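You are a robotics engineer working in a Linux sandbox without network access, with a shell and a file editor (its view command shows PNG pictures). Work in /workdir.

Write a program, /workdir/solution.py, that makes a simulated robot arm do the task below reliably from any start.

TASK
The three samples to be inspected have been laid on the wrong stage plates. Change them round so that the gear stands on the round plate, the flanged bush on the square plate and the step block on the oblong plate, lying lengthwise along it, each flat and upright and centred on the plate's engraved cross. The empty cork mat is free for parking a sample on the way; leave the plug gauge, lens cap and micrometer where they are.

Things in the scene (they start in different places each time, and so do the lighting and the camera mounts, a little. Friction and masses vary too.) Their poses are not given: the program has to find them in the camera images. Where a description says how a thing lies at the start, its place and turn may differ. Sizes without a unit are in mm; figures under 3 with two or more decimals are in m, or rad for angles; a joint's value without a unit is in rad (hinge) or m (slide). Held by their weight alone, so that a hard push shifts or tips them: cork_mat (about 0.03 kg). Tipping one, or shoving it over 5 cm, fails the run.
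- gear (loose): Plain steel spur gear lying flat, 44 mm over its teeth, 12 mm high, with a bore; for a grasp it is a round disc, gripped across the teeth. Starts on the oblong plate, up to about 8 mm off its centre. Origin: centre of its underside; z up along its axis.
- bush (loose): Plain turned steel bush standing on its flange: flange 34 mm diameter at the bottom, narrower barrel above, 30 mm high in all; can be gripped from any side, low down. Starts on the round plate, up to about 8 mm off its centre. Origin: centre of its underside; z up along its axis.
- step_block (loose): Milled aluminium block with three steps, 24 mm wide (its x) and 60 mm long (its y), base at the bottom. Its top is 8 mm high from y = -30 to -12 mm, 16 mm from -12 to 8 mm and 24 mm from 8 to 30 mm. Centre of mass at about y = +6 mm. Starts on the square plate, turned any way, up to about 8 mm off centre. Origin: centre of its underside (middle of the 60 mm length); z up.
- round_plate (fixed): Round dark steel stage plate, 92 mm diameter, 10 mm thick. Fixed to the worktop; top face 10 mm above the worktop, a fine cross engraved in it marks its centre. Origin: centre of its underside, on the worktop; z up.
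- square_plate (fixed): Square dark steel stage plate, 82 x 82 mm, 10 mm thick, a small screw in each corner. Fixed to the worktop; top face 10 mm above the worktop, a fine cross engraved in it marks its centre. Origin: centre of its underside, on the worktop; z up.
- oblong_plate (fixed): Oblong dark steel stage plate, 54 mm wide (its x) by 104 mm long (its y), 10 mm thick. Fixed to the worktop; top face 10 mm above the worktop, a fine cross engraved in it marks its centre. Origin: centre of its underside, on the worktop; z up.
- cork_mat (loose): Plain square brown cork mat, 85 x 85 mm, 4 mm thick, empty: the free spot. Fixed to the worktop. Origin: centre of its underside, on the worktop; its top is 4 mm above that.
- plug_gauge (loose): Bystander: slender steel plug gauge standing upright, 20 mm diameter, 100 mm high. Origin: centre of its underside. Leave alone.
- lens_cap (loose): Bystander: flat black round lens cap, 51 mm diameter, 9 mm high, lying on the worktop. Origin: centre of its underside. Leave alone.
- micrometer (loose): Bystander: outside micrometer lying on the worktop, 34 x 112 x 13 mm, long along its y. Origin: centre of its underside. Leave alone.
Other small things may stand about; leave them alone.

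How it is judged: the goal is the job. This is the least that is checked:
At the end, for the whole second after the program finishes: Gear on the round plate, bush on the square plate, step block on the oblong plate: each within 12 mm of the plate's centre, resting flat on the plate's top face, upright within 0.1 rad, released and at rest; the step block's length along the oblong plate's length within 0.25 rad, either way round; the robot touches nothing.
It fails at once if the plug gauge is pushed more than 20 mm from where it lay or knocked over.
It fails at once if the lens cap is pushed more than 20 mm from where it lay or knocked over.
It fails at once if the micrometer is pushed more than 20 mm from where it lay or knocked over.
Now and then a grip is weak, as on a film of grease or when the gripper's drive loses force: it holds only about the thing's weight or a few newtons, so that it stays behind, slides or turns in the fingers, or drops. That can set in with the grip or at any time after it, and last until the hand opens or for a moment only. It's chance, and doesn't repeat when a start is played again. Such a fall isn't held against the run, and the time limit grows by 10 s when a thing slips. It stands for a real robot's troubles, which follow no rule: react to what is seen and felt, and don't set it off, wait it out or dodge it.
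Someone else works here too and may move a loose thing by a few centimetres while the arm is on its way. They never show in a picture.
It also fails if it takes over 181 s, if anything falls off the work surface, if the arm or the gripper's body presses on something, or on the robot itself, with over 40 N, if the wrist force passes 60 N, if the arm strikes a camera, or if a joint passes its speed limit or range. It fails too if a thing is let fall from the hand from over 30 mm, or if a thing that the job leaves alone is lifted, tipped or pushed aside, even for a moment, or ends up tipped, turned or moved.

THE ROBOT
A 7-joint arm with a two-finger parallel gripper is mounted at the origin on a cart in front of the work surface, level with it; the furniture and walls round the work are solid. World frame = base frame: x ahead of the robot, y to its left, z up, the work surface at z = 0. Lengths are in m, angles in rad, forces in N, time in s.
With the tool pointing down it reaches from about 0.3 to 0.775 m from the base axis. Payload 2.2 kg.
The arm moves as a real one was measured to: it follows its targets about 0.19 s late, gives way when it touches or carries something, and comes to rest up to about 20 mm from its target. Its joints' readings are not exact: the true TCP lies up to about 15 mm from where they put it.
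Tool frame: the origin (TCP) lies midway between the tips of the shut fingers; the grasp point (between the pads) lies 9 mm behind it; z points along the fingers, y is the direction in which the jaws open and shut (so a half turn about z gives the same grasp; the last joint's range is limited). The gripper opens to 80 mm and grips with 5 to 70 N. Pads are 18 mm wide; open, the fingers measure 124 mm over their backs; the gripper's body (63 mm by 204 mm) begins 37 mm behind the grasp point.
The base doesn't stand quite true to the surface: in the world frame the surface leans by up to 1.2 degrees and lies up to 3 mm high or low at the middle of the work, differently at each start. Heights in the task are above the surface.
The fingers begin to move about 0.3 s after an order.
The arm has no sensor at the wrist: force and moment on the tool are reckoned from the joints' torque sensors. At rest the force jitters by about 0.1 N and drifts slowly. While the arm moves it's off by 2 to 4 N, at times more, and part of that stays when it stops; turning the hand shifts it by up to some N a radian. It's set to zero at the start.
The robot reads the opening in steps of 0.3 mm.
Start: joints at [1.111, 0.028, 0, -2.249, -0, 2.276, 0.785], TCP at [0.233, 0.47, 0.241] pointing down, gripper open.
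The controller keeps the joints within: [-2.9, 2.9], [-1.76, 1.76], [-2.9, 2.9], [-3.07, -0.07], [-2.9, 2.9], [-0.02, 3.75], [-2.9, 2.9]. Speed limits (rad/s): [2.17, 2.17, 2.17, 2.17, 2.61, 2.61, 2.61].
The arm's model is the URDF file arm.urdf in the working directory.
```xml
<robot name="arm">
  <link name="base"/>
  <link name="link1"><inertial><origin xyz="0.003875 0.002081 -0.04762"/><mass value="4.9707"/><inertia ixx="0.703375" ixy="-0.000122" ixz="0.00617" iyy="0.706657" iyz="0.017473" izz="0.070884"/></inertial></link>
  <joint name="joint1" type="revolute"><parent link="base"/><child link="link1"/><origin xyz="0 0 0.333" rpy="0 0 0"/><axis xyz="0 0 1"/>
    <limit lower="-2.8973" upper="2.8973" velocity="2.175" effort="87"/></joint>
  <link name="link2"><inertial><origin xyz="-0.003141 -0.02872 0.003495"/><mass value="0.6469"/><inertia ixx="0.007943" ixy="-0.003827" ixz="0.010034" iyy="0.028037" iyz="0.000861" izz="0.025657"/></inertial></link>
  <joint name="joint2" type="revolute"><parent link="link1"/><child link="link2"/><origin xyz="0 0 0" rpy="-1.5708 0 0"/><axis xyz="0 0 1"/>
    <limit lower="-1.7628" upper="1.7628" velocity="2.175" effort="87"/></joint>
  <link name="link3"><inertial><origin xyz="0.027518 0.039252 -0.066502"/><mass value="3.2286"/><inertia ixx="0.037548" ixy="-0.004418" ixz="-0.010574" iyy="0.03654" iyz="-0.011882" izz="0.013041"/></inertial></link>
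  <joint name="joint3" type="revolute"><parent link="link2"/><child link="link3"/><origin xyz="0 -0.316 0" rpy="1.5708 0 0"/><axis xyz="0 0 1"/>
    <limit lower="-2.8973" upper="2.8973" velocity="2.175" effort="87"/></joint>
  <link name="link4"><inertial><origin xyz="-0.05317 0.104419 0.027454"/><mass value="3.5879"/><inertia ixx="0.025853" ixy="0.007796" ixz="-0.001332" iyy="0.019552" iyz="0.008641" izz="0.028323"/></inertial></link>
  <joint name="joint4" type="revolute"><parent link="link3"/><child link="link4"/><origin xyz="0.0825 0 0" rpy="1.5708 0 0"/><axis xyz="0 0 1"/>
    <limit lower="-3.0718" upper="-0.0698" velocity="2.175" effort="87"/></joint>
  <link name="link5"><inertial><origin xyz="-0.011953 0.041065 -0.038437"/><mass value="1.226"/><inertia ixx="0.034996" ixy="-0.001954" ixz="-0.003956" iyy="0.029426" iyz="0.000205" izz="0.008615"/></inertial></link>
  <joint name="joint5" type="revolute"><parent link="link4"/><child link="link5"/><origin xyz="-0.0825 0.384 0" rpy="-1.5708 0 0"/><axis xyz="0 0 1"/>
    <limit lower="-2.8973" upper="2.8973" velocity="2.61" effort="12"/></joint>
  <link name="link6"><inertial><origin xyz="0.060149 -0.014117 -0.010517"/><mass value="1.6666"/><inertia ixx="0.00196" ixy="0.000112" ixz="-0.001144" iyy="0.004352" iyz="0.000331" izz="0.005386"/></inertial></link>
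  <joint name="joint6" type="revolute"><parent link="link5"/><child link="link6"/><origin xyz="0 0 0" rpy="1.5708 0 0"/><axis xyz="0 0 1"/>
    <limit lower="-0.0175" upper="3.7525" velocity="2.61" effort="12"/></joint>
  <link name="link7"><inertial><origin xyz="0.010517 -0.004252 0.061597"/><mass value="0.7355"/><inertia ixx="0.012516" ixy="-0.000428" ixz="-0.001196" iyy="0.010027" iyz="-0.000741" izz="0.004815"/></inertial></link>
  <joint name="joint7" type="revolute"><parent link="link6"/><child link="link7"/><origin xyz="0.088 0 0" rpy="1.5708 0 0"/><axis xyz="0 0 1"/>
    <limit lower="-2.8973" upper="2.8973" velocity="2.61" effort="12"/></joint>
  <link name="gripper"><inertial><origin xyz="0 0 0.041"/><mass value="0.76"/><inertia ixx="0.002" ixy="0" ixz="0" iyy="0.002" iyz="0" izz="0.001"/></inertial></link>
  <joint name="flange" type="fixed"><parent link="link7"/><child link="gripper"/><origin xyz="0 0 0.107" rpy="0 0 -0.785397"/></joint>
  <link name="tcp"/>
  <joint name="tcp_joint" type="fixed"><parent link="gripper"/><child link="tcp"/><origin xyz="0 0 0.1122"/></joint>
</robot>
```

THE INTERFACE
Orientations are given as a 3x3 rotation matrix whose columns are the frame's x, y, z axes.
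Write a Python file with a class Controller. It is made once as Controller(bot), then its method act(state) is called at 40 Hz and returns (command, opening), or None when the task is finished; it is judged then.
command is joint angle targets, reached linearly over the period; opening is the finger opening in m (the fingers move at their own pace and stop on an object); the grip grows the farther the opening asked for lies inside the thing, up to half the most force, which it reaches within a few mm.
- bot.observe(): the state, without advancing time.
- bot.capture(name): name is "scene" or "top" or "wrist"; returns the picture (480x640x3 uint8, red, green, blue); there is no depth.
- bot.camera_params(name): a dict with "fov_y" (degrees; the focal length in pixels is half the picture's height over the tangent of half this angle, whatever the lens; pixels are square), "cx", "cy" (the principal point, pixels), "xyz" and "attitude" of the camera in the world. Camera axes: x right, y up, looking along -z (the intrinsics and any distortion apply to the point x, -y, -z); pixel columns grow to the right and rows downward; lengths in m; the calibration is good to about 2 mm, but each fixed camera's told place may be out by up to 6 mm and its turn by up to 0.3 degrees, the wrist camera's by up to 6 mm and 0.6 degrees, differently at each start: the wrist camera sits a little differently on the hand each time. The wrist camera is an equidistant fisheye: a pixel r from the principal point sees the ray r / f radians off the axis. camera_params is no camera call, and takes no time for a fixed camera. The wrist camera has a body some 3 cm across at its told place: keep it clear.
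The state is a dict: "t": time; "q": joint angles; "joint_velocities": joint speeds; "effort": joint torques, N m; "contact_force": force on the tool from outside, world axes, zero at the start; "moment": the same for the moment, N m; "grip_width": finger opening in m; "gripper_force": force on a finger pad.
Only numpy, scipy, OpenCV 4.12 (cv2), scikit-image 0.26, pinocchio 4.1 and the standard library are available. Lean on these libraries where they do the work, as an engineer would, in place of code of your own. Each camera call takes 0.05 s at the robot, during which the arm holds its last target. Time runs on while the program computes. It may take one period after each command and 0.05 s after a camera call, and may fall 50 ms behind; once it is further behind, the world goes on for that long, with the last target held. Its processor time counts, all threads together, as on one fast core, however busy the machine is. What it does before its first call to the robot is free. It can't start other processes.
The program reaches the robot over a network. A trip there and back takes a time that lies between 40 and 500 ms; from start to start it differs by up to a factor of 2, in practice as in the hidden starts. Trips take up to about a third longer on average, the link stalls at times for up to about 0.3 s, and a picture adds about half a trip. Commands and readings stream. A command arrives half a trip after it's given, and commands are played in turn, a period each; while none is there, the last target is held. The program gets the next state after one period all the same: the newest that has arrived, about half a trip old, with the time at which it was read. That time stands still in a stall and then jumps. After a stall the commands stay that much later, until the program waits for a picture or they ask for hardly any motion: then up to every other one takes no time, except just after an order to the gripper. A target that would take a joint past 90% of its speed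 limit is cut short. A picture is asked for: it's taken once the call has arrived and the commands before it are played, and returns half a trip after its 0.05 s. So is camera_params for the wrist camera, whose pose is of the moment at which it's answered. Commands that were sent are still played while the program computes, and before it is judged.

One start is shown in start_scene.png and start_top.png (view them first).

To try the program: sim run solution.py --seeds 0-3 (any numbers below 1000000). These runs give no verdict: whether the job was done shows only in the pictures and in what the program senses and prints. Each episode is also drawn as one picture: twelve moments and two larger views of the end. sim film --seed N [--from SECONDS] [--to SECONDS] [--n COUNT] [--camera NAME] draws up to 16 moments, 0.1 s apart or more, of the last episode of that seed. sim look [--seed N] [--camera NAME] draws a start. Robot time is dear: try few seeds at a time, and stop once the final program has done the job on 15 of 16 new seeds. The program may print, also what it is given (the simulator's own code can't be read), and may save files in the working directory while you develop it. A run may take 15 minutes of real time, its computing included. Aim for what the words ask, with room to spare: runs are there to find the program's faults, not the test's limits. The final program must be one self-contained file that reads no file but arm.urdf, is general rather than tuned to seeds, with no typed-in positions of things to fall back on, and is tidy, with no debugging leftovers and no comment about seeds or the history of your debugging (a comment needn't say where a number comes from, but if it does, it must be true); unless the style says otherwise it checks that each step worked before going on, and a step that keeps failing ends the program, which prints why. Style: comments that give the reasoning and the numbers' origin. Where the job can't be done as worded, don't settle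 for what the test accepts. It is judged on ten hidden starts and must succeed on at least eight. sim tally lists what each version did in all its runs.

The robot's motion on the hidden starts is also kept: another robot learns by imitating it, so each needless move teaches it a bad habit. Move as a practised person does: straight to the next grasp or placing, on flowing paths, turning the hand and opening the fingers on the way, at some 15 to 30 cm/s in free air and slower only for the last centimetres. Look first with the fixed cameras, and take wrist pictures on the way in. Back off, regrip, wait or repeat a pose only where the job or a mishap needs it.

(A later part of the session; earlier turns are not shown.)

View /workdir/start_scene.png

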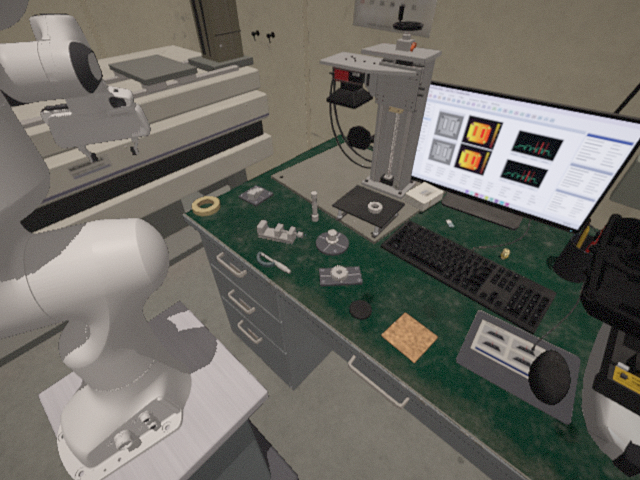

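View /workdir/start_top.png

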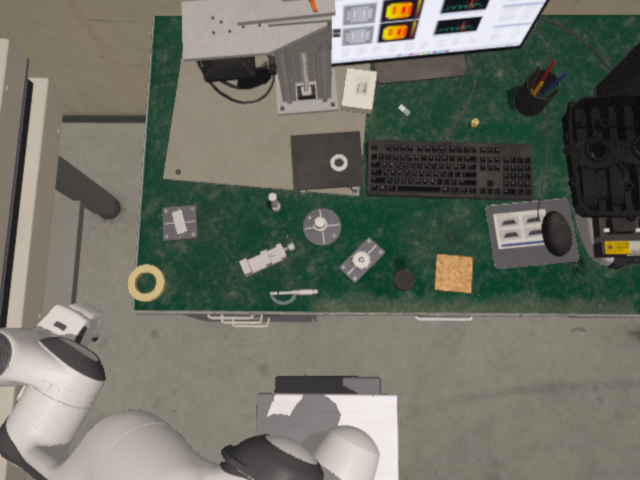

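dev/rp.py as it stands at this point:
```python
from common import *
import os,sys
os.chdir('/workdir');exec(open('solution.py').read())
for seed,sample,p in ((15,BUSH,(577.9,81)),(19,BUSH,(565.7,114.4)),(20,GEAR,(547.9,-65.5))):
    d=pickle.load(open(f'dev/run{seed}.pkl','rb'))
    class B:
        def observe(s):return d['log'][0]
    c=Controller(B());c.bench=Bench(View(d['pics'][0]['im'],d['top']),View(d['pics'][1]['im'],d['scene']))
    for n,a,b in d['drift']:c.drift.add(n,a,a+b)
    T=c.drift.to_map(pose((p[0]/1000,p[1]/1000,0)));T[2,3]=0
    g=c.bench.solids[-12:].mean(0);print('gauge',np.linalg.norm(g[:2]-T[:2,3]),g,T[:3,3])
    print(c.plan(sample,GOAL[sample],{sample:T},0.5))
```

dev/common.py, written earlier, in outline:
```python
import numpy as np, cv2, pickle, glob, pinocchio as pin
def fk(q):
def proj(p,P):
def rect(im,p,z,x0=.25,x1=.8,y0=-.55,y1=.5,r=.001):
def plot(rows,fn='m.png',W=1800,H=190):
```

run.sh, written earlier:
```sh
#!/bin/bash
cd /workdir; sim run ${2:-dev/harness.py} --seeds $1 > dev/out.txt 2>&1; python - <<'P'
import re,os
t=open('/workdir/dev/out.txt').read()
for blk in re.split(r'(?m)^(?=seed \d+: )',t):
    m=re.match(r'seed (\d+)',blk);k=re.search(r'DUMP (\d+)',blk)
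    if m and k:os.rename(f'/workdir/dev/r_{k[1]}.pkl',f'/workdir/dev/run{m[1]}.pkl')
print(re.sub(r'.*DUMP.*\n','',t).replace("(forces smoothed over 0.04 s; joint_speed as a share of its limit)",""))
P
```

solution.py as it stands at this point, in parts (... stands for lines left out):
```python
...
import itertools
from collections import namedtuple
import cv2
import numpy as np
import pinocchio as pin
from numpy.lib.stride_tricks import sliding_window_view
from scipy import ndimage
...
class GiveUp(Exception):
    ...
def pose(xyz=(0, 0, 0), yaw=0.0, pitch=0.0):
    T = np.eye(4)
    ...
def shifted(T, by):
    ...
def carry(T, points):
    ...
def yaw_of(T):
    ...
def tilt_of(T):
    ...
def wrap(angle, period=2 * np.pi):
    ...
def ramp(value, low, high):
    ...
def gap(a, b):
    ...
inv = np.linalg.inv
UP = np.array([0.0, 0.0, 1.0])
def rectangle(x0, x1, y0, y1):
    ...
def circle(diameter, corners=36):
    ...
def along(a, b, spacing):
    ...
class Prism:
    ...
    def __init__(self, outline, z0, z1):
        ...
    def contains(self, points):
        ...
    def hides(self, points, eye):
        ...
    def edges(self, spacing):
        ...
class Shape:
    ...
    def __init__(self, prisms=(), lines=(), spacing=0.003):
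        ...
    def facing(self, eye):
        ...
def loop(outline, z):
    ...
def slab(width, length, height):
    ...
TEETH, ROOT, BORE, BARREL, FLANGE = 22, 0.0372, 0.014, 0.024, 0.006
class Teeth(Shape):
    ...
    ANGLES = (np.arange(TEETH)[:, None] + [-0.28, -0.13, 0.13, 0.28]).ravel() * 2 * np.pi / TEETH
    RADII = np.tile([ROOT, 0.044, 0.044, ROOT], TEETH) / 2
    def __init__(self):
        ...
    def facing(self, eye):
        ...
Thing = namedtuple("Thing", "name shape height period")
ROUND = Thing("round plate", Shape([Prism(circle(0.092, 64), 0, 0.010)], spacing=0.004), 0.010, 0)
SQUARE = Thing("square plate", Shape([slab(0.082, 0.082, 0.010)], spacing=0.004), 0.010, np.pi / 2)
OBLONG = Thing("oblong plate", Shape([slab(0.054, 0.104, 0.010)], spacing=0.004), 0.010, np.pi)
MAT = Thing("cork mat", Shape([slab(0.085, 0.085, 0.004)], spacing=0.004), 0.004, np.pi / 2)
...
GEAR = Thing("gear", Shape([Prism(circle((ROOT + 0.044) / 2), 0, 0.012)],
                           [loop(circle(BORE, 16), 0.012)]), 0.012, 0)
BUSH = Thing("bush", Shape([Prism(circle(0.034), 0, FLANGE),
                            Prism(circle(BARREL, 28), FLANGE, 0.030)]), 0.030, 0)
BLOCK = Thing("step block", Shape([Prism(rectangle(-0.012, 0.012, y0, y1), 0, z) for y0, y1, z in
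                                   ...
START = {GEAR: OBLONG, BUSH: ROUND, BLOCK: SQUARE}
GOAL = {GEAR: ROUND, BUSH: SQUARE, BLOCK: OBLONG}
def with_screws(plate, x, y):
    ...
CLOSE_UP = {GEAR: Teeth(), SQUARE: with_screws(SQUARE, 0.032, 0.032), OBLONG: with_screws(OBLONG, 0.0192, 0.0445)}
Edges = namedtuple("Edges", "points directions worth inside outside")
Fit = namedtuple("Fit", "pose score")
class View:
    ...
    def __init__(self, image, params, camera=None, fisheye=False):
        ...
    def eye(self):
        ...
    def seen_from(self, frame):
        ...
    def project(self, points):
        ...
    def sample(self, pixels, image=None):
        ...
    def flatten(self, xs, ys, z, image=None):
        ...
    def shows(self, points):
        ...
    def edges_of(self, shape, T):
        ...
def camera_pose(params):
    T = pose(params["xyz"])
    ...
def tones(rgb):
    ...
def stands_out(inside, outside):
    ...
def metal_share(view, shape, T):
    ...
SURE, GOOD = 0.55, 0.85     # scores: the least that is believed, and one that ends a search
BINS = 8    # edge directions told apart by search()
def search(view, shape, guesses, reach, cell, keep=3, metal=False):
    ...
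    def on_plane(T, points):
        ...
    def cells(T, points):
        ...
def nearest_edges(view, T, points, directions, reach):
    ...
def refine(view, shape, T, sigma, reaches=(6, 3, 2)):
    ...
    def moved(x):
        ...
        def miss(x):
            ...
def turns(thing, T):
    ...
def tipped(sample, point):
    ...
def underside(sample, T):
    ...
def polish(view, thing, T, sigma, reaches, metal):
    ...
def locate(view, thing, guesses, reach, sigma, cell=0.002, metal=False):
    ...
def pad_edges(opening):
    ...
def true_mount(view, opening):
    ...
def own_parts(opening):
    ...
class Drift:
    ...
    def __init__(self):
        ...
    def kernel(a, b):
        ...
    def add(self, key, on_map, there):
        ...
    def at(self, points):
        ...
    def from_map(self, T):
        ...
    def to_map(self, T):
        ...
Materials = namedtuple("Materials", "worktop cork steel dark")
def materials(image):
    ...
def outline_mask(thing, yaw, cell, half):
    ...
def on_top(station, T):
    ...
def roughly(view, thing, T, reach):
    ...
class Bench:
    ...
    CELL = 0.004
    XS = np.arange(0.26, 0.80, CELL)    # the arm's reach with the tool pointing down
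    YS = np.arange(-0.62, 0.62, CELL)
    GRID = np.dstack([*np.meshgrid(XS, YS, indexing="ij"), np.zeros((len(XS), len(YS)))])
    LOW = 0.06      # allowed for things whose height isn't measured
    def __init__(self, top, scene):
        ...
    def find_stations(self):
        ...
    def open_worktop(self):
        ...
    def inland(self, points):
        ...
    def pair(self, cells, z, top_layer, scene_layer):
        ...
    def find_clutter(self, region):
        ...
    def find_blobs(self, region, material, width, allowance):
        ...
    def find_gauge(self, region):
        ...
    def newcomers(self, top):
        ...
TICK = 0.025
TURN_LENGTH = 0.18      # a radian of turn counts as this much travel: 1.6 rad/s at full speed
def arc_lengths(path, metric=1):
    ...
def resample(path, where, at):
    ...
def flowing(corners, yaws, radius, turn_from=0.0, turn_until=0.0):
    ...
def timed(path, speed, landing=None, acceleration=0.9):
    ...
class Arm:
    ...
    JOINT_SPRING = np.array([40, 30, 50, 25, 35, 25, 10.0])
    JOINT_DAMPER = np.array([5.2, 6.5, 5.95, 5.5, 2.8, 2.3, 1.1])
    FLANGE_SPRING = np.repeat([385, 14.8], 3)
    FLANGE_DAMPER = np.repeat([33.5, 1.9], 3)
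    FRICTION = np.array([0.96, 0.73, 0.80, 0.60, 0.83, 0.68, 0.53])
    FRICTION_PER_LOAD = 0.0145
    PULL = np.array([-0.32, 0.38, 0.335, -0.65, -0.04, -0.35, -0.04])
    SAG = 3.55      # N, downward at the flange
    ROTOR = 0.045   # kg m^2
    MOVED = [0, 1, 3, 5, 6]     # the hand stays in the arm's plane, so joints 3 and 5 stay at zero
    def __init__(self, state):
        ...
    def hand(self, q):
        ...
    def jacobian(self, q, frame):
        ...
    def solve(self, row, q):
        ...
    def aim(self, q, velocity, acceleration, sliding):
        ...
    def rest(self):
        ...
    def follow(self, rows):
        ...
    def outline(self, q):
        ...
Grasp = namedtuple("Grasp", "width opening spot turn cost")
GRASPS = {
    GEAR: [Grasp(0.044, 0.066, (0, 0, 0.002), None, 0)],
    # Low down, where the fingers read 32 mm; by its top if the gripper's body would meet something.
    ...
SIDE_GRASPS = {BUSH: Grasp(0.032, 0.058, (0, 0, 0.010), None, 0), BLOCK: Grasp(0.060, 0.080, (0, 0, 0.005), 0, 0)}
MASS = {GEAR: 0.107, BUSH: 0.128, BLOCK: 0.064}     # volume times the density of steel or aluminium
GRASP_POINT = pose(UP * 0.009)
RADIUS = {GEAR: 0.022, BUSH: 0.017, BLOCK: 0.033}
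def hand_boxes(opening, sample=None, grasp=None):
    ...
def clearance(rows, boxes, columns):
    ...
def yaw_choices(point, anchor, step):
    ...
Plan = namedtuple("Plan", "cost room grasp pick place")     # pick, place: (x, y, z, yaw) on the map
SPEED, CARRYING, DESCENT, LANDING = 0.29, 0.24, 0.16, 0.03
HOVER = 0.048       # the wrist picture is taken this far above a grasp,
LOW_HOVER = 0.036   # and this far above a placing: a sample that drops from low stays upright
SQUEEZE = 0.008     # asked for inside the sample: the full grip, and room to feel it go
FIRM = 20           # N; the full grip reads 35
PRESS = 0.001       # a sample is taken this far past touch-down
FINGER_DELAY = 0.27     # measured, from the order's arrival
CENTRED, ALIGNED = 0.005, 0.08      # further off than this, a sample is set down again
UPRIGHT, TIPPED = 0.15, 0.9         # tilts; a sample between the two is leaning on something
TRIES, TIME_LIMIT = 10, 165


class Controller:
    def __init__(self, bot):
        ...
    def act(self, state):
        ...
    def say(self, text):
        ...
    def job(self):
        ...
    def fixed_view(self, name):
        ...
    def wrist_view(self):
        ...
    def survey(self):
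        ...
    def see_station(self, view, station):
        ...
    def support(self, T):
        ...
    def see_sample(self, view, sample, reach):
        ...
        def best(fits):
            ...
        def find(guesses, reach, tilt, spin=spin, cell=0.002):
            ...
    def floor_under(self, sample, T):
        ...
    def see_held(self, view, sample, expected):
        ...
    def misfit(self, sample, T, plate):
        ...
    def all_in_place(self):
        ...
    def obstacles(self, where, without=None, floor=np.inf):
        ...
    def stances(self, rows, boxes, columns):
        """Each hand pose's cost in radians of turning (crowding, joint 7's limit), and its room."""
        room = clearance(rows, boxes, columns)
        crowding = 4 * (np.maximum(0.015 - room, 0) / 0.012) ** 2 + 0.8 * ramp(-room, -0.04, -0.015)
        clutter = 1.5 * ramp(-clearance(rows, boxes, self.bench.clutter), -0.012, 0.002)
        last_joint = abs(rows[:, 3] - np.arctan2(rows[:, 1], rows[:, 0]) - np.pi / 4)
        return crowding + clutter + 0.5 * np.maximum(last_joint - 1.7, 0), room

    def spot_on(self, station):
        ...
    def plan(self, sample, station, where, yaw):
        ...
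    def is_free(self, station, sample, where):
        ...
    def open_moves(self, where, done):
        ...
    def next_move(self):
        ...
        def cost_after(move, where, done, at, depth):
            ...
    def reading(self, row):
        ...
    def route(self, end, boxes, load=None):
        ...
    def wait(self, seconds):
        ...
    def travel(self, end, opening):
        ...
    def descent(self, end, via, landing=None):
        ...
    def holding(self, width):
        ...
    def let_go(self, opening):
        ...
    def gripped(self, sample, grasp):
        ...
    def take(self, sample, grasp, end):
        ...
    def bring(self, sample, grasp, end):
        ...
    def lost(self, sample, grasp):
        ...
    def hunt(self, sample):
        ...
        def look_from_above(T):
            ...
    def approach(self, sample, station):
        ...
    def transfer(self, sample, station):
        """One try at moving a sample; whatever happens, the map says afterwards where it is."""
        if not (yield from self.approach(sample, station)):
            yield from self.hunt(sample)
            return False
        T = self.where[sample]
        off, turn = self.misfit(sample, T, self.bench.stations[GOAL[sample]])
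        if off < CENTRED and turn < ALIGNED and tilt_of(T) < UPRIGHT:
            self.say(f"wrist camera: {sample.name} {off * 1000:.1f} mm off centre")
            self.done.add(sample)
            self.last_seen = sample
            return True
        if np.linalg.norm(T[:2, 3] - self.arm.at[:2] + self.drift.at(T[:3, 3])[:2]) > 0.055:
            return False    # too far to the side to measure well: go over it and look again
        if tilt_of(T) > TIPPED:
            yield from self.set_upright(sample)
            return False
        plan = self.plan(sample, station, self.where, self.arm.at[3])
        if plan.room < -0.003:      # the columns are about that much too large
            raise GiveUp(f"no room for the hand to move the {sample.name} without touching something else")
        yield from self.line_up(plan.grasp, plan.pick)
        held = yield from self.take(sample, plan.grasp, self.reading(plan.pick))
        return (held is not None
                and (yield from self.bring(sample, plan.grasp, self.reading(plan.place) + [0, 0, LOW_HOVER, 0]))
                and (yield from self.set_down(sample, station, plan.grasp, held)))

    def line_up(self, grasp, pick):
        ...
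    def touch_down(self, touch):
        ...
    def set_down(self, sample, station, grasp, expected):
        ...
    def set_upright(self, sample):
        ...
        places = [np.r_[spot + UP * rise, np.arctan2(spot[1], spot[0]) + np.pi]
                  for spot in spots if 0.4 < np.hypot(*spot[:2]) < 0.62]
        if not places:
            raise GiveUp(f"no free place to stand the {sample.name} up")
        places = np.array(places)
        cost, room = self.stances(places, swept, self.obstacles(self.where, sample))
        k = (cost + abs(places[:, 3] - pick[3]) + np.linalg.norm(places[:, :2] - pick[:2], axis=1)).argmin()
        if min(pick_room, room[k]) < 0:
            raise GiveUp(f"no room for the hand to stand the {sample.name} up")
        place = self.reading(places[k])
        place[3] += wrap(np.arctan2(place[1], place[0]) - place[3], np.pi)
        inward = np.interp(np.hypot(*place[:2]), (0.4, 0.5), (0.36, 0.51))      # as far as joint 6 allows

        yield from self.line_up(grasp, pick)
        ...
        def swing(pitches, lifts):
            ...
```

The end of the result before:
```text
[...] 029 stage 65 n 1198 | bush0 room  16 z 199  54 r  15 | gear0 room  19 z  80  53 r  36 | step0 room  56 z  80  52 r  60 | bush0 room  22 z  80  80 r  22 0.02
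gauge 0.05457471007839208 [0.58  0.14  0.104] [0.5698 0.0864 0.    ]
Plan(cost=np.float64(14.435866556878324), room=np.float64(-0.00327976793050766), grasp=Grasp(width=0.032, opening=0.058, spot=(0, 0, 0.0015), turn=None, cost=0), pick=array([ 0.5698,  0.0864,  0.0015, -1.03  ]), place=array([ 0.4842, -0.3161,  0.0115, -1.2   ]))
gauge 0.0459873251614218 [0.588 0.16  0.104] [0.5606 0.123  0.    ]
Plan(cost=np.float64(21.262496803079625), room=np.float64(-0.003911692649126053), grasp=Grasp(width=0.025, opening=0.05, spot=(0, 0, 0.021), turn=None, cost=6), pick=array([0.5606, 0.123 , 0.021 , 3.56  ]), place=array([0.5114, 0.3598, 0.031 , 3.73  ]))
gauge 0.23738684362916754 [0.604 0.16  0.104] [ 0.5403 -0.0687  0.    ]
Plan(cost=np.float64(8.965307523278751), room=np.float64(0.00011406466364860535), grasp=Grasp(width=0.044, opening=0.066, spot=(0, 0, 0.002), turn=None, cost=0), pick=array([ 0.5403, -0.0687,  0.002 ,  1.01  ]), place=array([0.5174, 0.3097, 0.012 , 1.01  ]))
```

```bash
cd /workdir; python - <<'E'
exec(open('dev/ed.py').read())
rep('''        crowding = 4 * (np.maximum(0.015 - room, 0) / 0.012) ** 2 + 0.8 * ramp(-room, -0.04, -0.015)
''','''        crowding = (0.8 * ramp(-room, -0.04, -0.015) + 4 * (np.maximum(0.015 - room, 0) / 0.012) ** 2
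                    + 50 * (room < NO_ROOM))
''')
rep("        if plan.room < -0.003:      # the columns are about that much too large\n","        if plan.room < NO_ROOM:\n")
rep("room[k]) < 0:","room[k]) < NO_ROOM:")
rep("CENTRED, ALIGNED =","NO_ROOM = -0.003    # the map's obstacles are about that much too large\nCENTRED, ALIGNED =")
save()
E
cd dev; python rp.py | grep Plan | cut -c1-150; cat > mv.py <<'E'
from common import *
import os,sys
os.chdir('/workdir');exec(open('solution.py').read());IM=[]
for f in sorted(glob.glob('dev/run*.pkl')):
    d=pickle.load(open(f,'rb'));b=Bench(View(d['pics'][0]['im'],d['top']),View(d['pics'][1]['im'],d['scene']));D=Drift()
    for n,a,c in d['drift']:D.add(n,a,a+c)
    print(f,[round(gap(D.to_map(x[1]),b.stations[MAT])*1000) for x in d['fits'] if x[0]=='cork mat'])
    tops=[p['im'] for p in d['pics'] if p['n']=='top']
    if len(tops)>1:
        a,c=(cv2.cvtColor(rect(t,d['top'],0.01,.30,.7,-.47,.47,.002),cv2.COLOR_RGB2GRAY) for t in (tops[0],tops[-1]));IM.append(np.dstack([a,c,c]))
montage(IM,4,'dev/m.png')
E
python mv.py
```

View /workdir/dev/m.png

```text
Plan(cost=np.float64(14.912365754108757), room=np.float64(0.0020000003278255463), grasp=Grasp(width=0.025, opening=0.05, spot=(0, 0, 0.021), turn=None
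Plan(cost=np.float64(71.26249680307963), room=np.float64(-0.003911692649126053), grasp=Grasp(width=0.025, opening=0.05, spot=(0, 0, 0.021), turn=None,
Plan(cost=np.float64(8.965307523278751), room=np.float64(0.00011406466364860535), grasp=Grasp(width=0.044, opening=0.066, spot=(0, 0, 0.002), turn=Non
dev/run1.pkl [2, 2]
dev/run10.pkl [1, 2]
dev/run11.pkl [3, 4]
dev/run12.pkl [4, 3]
dev/run13.pkl [1, 1]
dev/run14.pkl [4, 4, 3, 3]
dev/run15.pkl [3, 1, 2, 2]
dev/run17.pkl [3, 3, 3, 3]
dev/run18.pkl []
dev/run19.pkl [2, 2]
dev/run2.pkl [1, 1]
dev/run20.pkl [1, 1, 1, 1]
dev/run21.pkl [3, 3, 3, 3]
dev/run24.pkl [1, 8]
dev/run28.pkl [2, 2]
dev/run3.pkl [2]
dev/run4.pkl [1, 1]
dev/run5.pkl [3, 2]
dev/run6.pkl [1, 1]
dev/run7.pkl [3, 3]
dev/run8.pkl []
dev/run9.pkl [4, 3]
```

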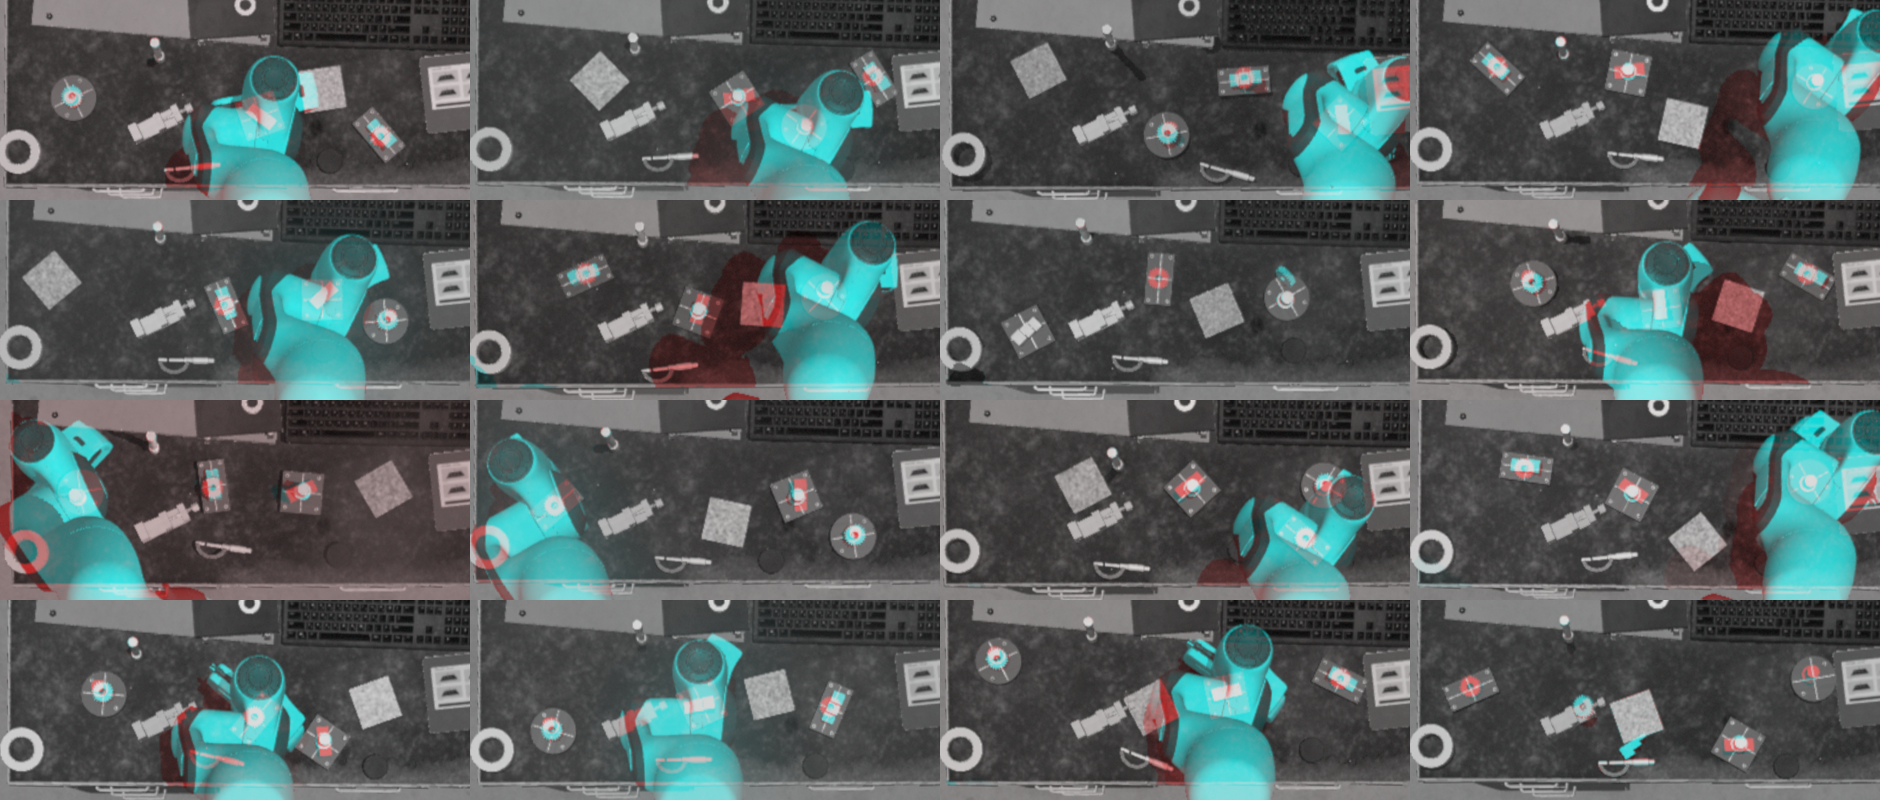

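```bash
cd /workdir/dev; ./run.sh 17 dev/h_tip.py; ./run.sh 15,20,22 dev/h_drop1.py
```

```text
seed 17: ran (38.53 s, 0.62 s of it while the program computed)
  peaks : {'wrist_N': 5.48, 'joint_speed': 0.44}
  printed:
     13.2 s  the bush slipped out of the fingers
     22.0 s  gear set down on the round plate
     29.4 s  step block set down on the oblong plate
     35.4 s  bush set down on the square plate
     36.6 s  wrist camera: bush 1.0 mm off centre
     37.0 s  top camera: gear 2.6 mm off centre
     37.0 s  top camera: step block 0.8 mm off centre
     37.0 s  all three samples are in place
seed 17 drawn, picture: /workdir/pics/film_64_17.png
1 run

seed 15: ran (46.16 s, 1.01 s of it while the program computed)
  peaks : {'wrist_N': 6.21, 'joint_speed': 0.61}
  printed:
     10.8 s  bush set down on the cork mat
     17.4 s  gear set down on the round plate
     25.0 s  step block set down on the oblong plate
    INJECT 29.0167 0.128 [0.505 0.219 0.09  0.771]
     29.9 s  the bush slipped out of the fingers
     42.4 s  bush set down on the square plate
     43.8 s  wrist camera: bush 0.6 mm off centre
     44.2 s  top camera: step block 3.6 mm off centre
     44.7 s  scene camera: gear 1.8 mm off centre
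     44.7 s  all three samples are in place
seed 20: ran (44.88 s, 1.09 s of it while the program computed)
  peaks : {'wrist_N': 6.39, 'joint_speed': 0.62}
  printed:
     11.2 s  gear set down on the cork mat
     18.9 s  step block set down on the oblong plate
     27.4 s  bush set down on the square plate
    INJECT 31.625 0.107 [ 0.543 -0.18   0.086  0.484]
     32.6 s  the gear slipped out of the fingers
     41.3 s  gear set down on the round plate
     42.6 s  wrist camera: gear 0.7 mm off centre
     43.3 s  top camera: step block 2.2 mm off centre
     43.3 s  top camera: bush 1.5 mm off centre
     43.3 s  all three samples are in place
seed 22: ran (40.13 s, 0.89 s of it while the program computed)
  peaks : {'wrist_N': 6.22, 'joint_speed': 0.62}
  printed:
    INJECT 5.8417 0.064 [0.544 0.356 0.079 1.976]
      6.7 s  the step block slipped out of the fingers
     15.1 s  step block set down on the cork mat
     22.7 s  bush set down on the square plate
     30.4 s  gear set down on the round plate
     37.1 s  step block set down on the oblong plate
     38.2 s  wrist camera: step block 0.3 mm off centre
     38.7 s  top camera: bush 1.4 mm off centre
     38.7 s  all three samples are in place
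seed 15 drawn, picture: /workdir/pics/film_67_15.png
seed 20 drawn, picture: /workdir/pics/film_67_20.png
seed 22 drawn, picture: /workdir/pics/film_67_22.png
3 run
```

```bash
cd /workdir/dev; sed -i 's/-1.12/-1.3/' h_tip.py; ./run.sh 21 dev/h_tip.py
```

```text
seed 21: ran (43.16 s, 0.51 s of it while the program computed)
  peaks : {'wrist_N': 6.17, 'joint_speed': 0.65}
  printed:
     15.4 s  the bush slipped out of the fingers
     24.2 s  gear set down on the round plate
     32.6 s  step block set down on the oblong plate
     39.6 s  bush set down on the square plate
     40.8 s  wrist camera: bush 1.7 mm off centre
     41.2 s  top camera: step block 2.0 mm off centre
     41.7 s  scene camera: gear 1.8 mm off centre
     41.7 s  all three samples are in place
seed 21 drawn, picture: /workdir/pics/film_68_21.png
1 run
```

```bash
cd /workdir; sim film --seed 21 --from 10.5 --to 14.5 --n 12 --camera wrist
```

```text
picture: /workdir/pics/part_3_21.png
```

View /workdir/pics/part_3_21.png

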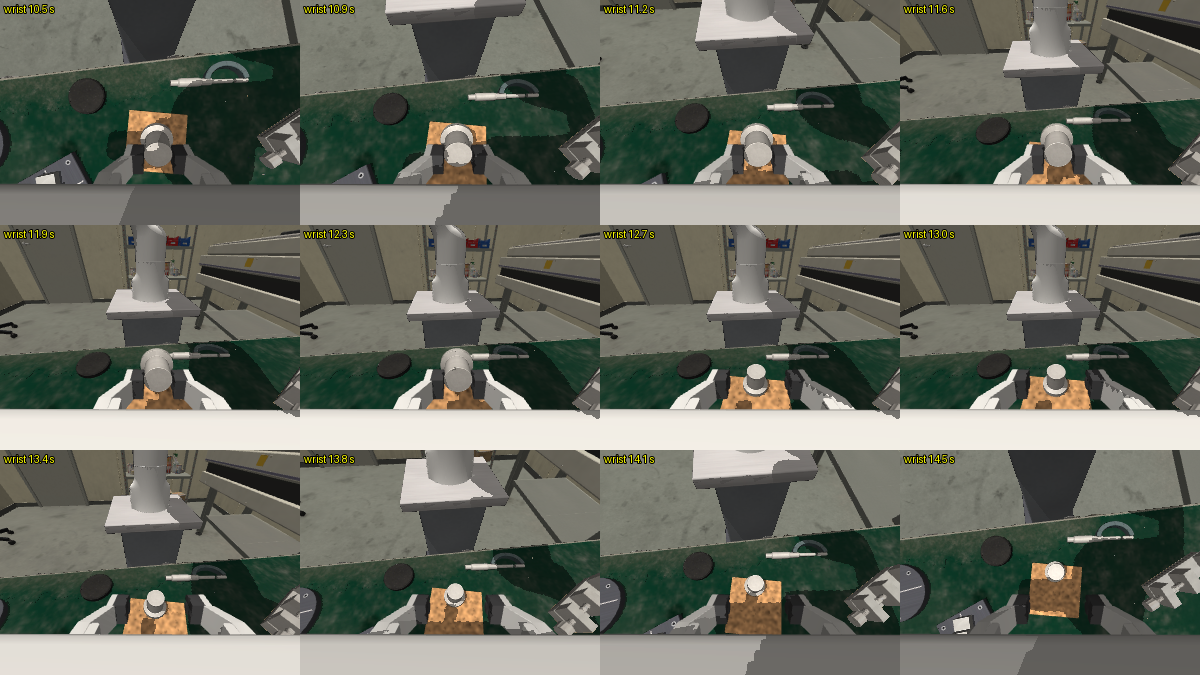

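```bash
cd /workdir/dev; sed -i 's/-1.3\]/-1.25]/; s/-.012,0\]/-.02,0]/' h_tip.py; grep -n "b=np" h_tip.py; ./run.sh 17 dev/h_tip.py
```

```text
15:        a=np.r_[e,0];b=np.r_[e+[0,0,-.02,0],-1.25]
seed 17: ran (38.88 s, 0.62 s of it while the program computed)
  peaks : {'wrist_N': 6.73, 'joint_speed': 0.5}
  printed:
     13.6 s  the bush slipped out of the fingers
     22.4 s  gear set down on the round plate
     29.8 s  step block set down on the oblong plate
     35.8 s  bush set down on the square plate
     37.0 s  wrist camera: bush 1.1 mm off centre
     37.4 s  top camera: step block 0.7 mm off centre
     37.4 s  top camera: gear 2.5 mm off centre
     37.4 s  all three samples are in place
seed 17 drawn, picture: /workdir/pics/film_69_17.png
1 run
```

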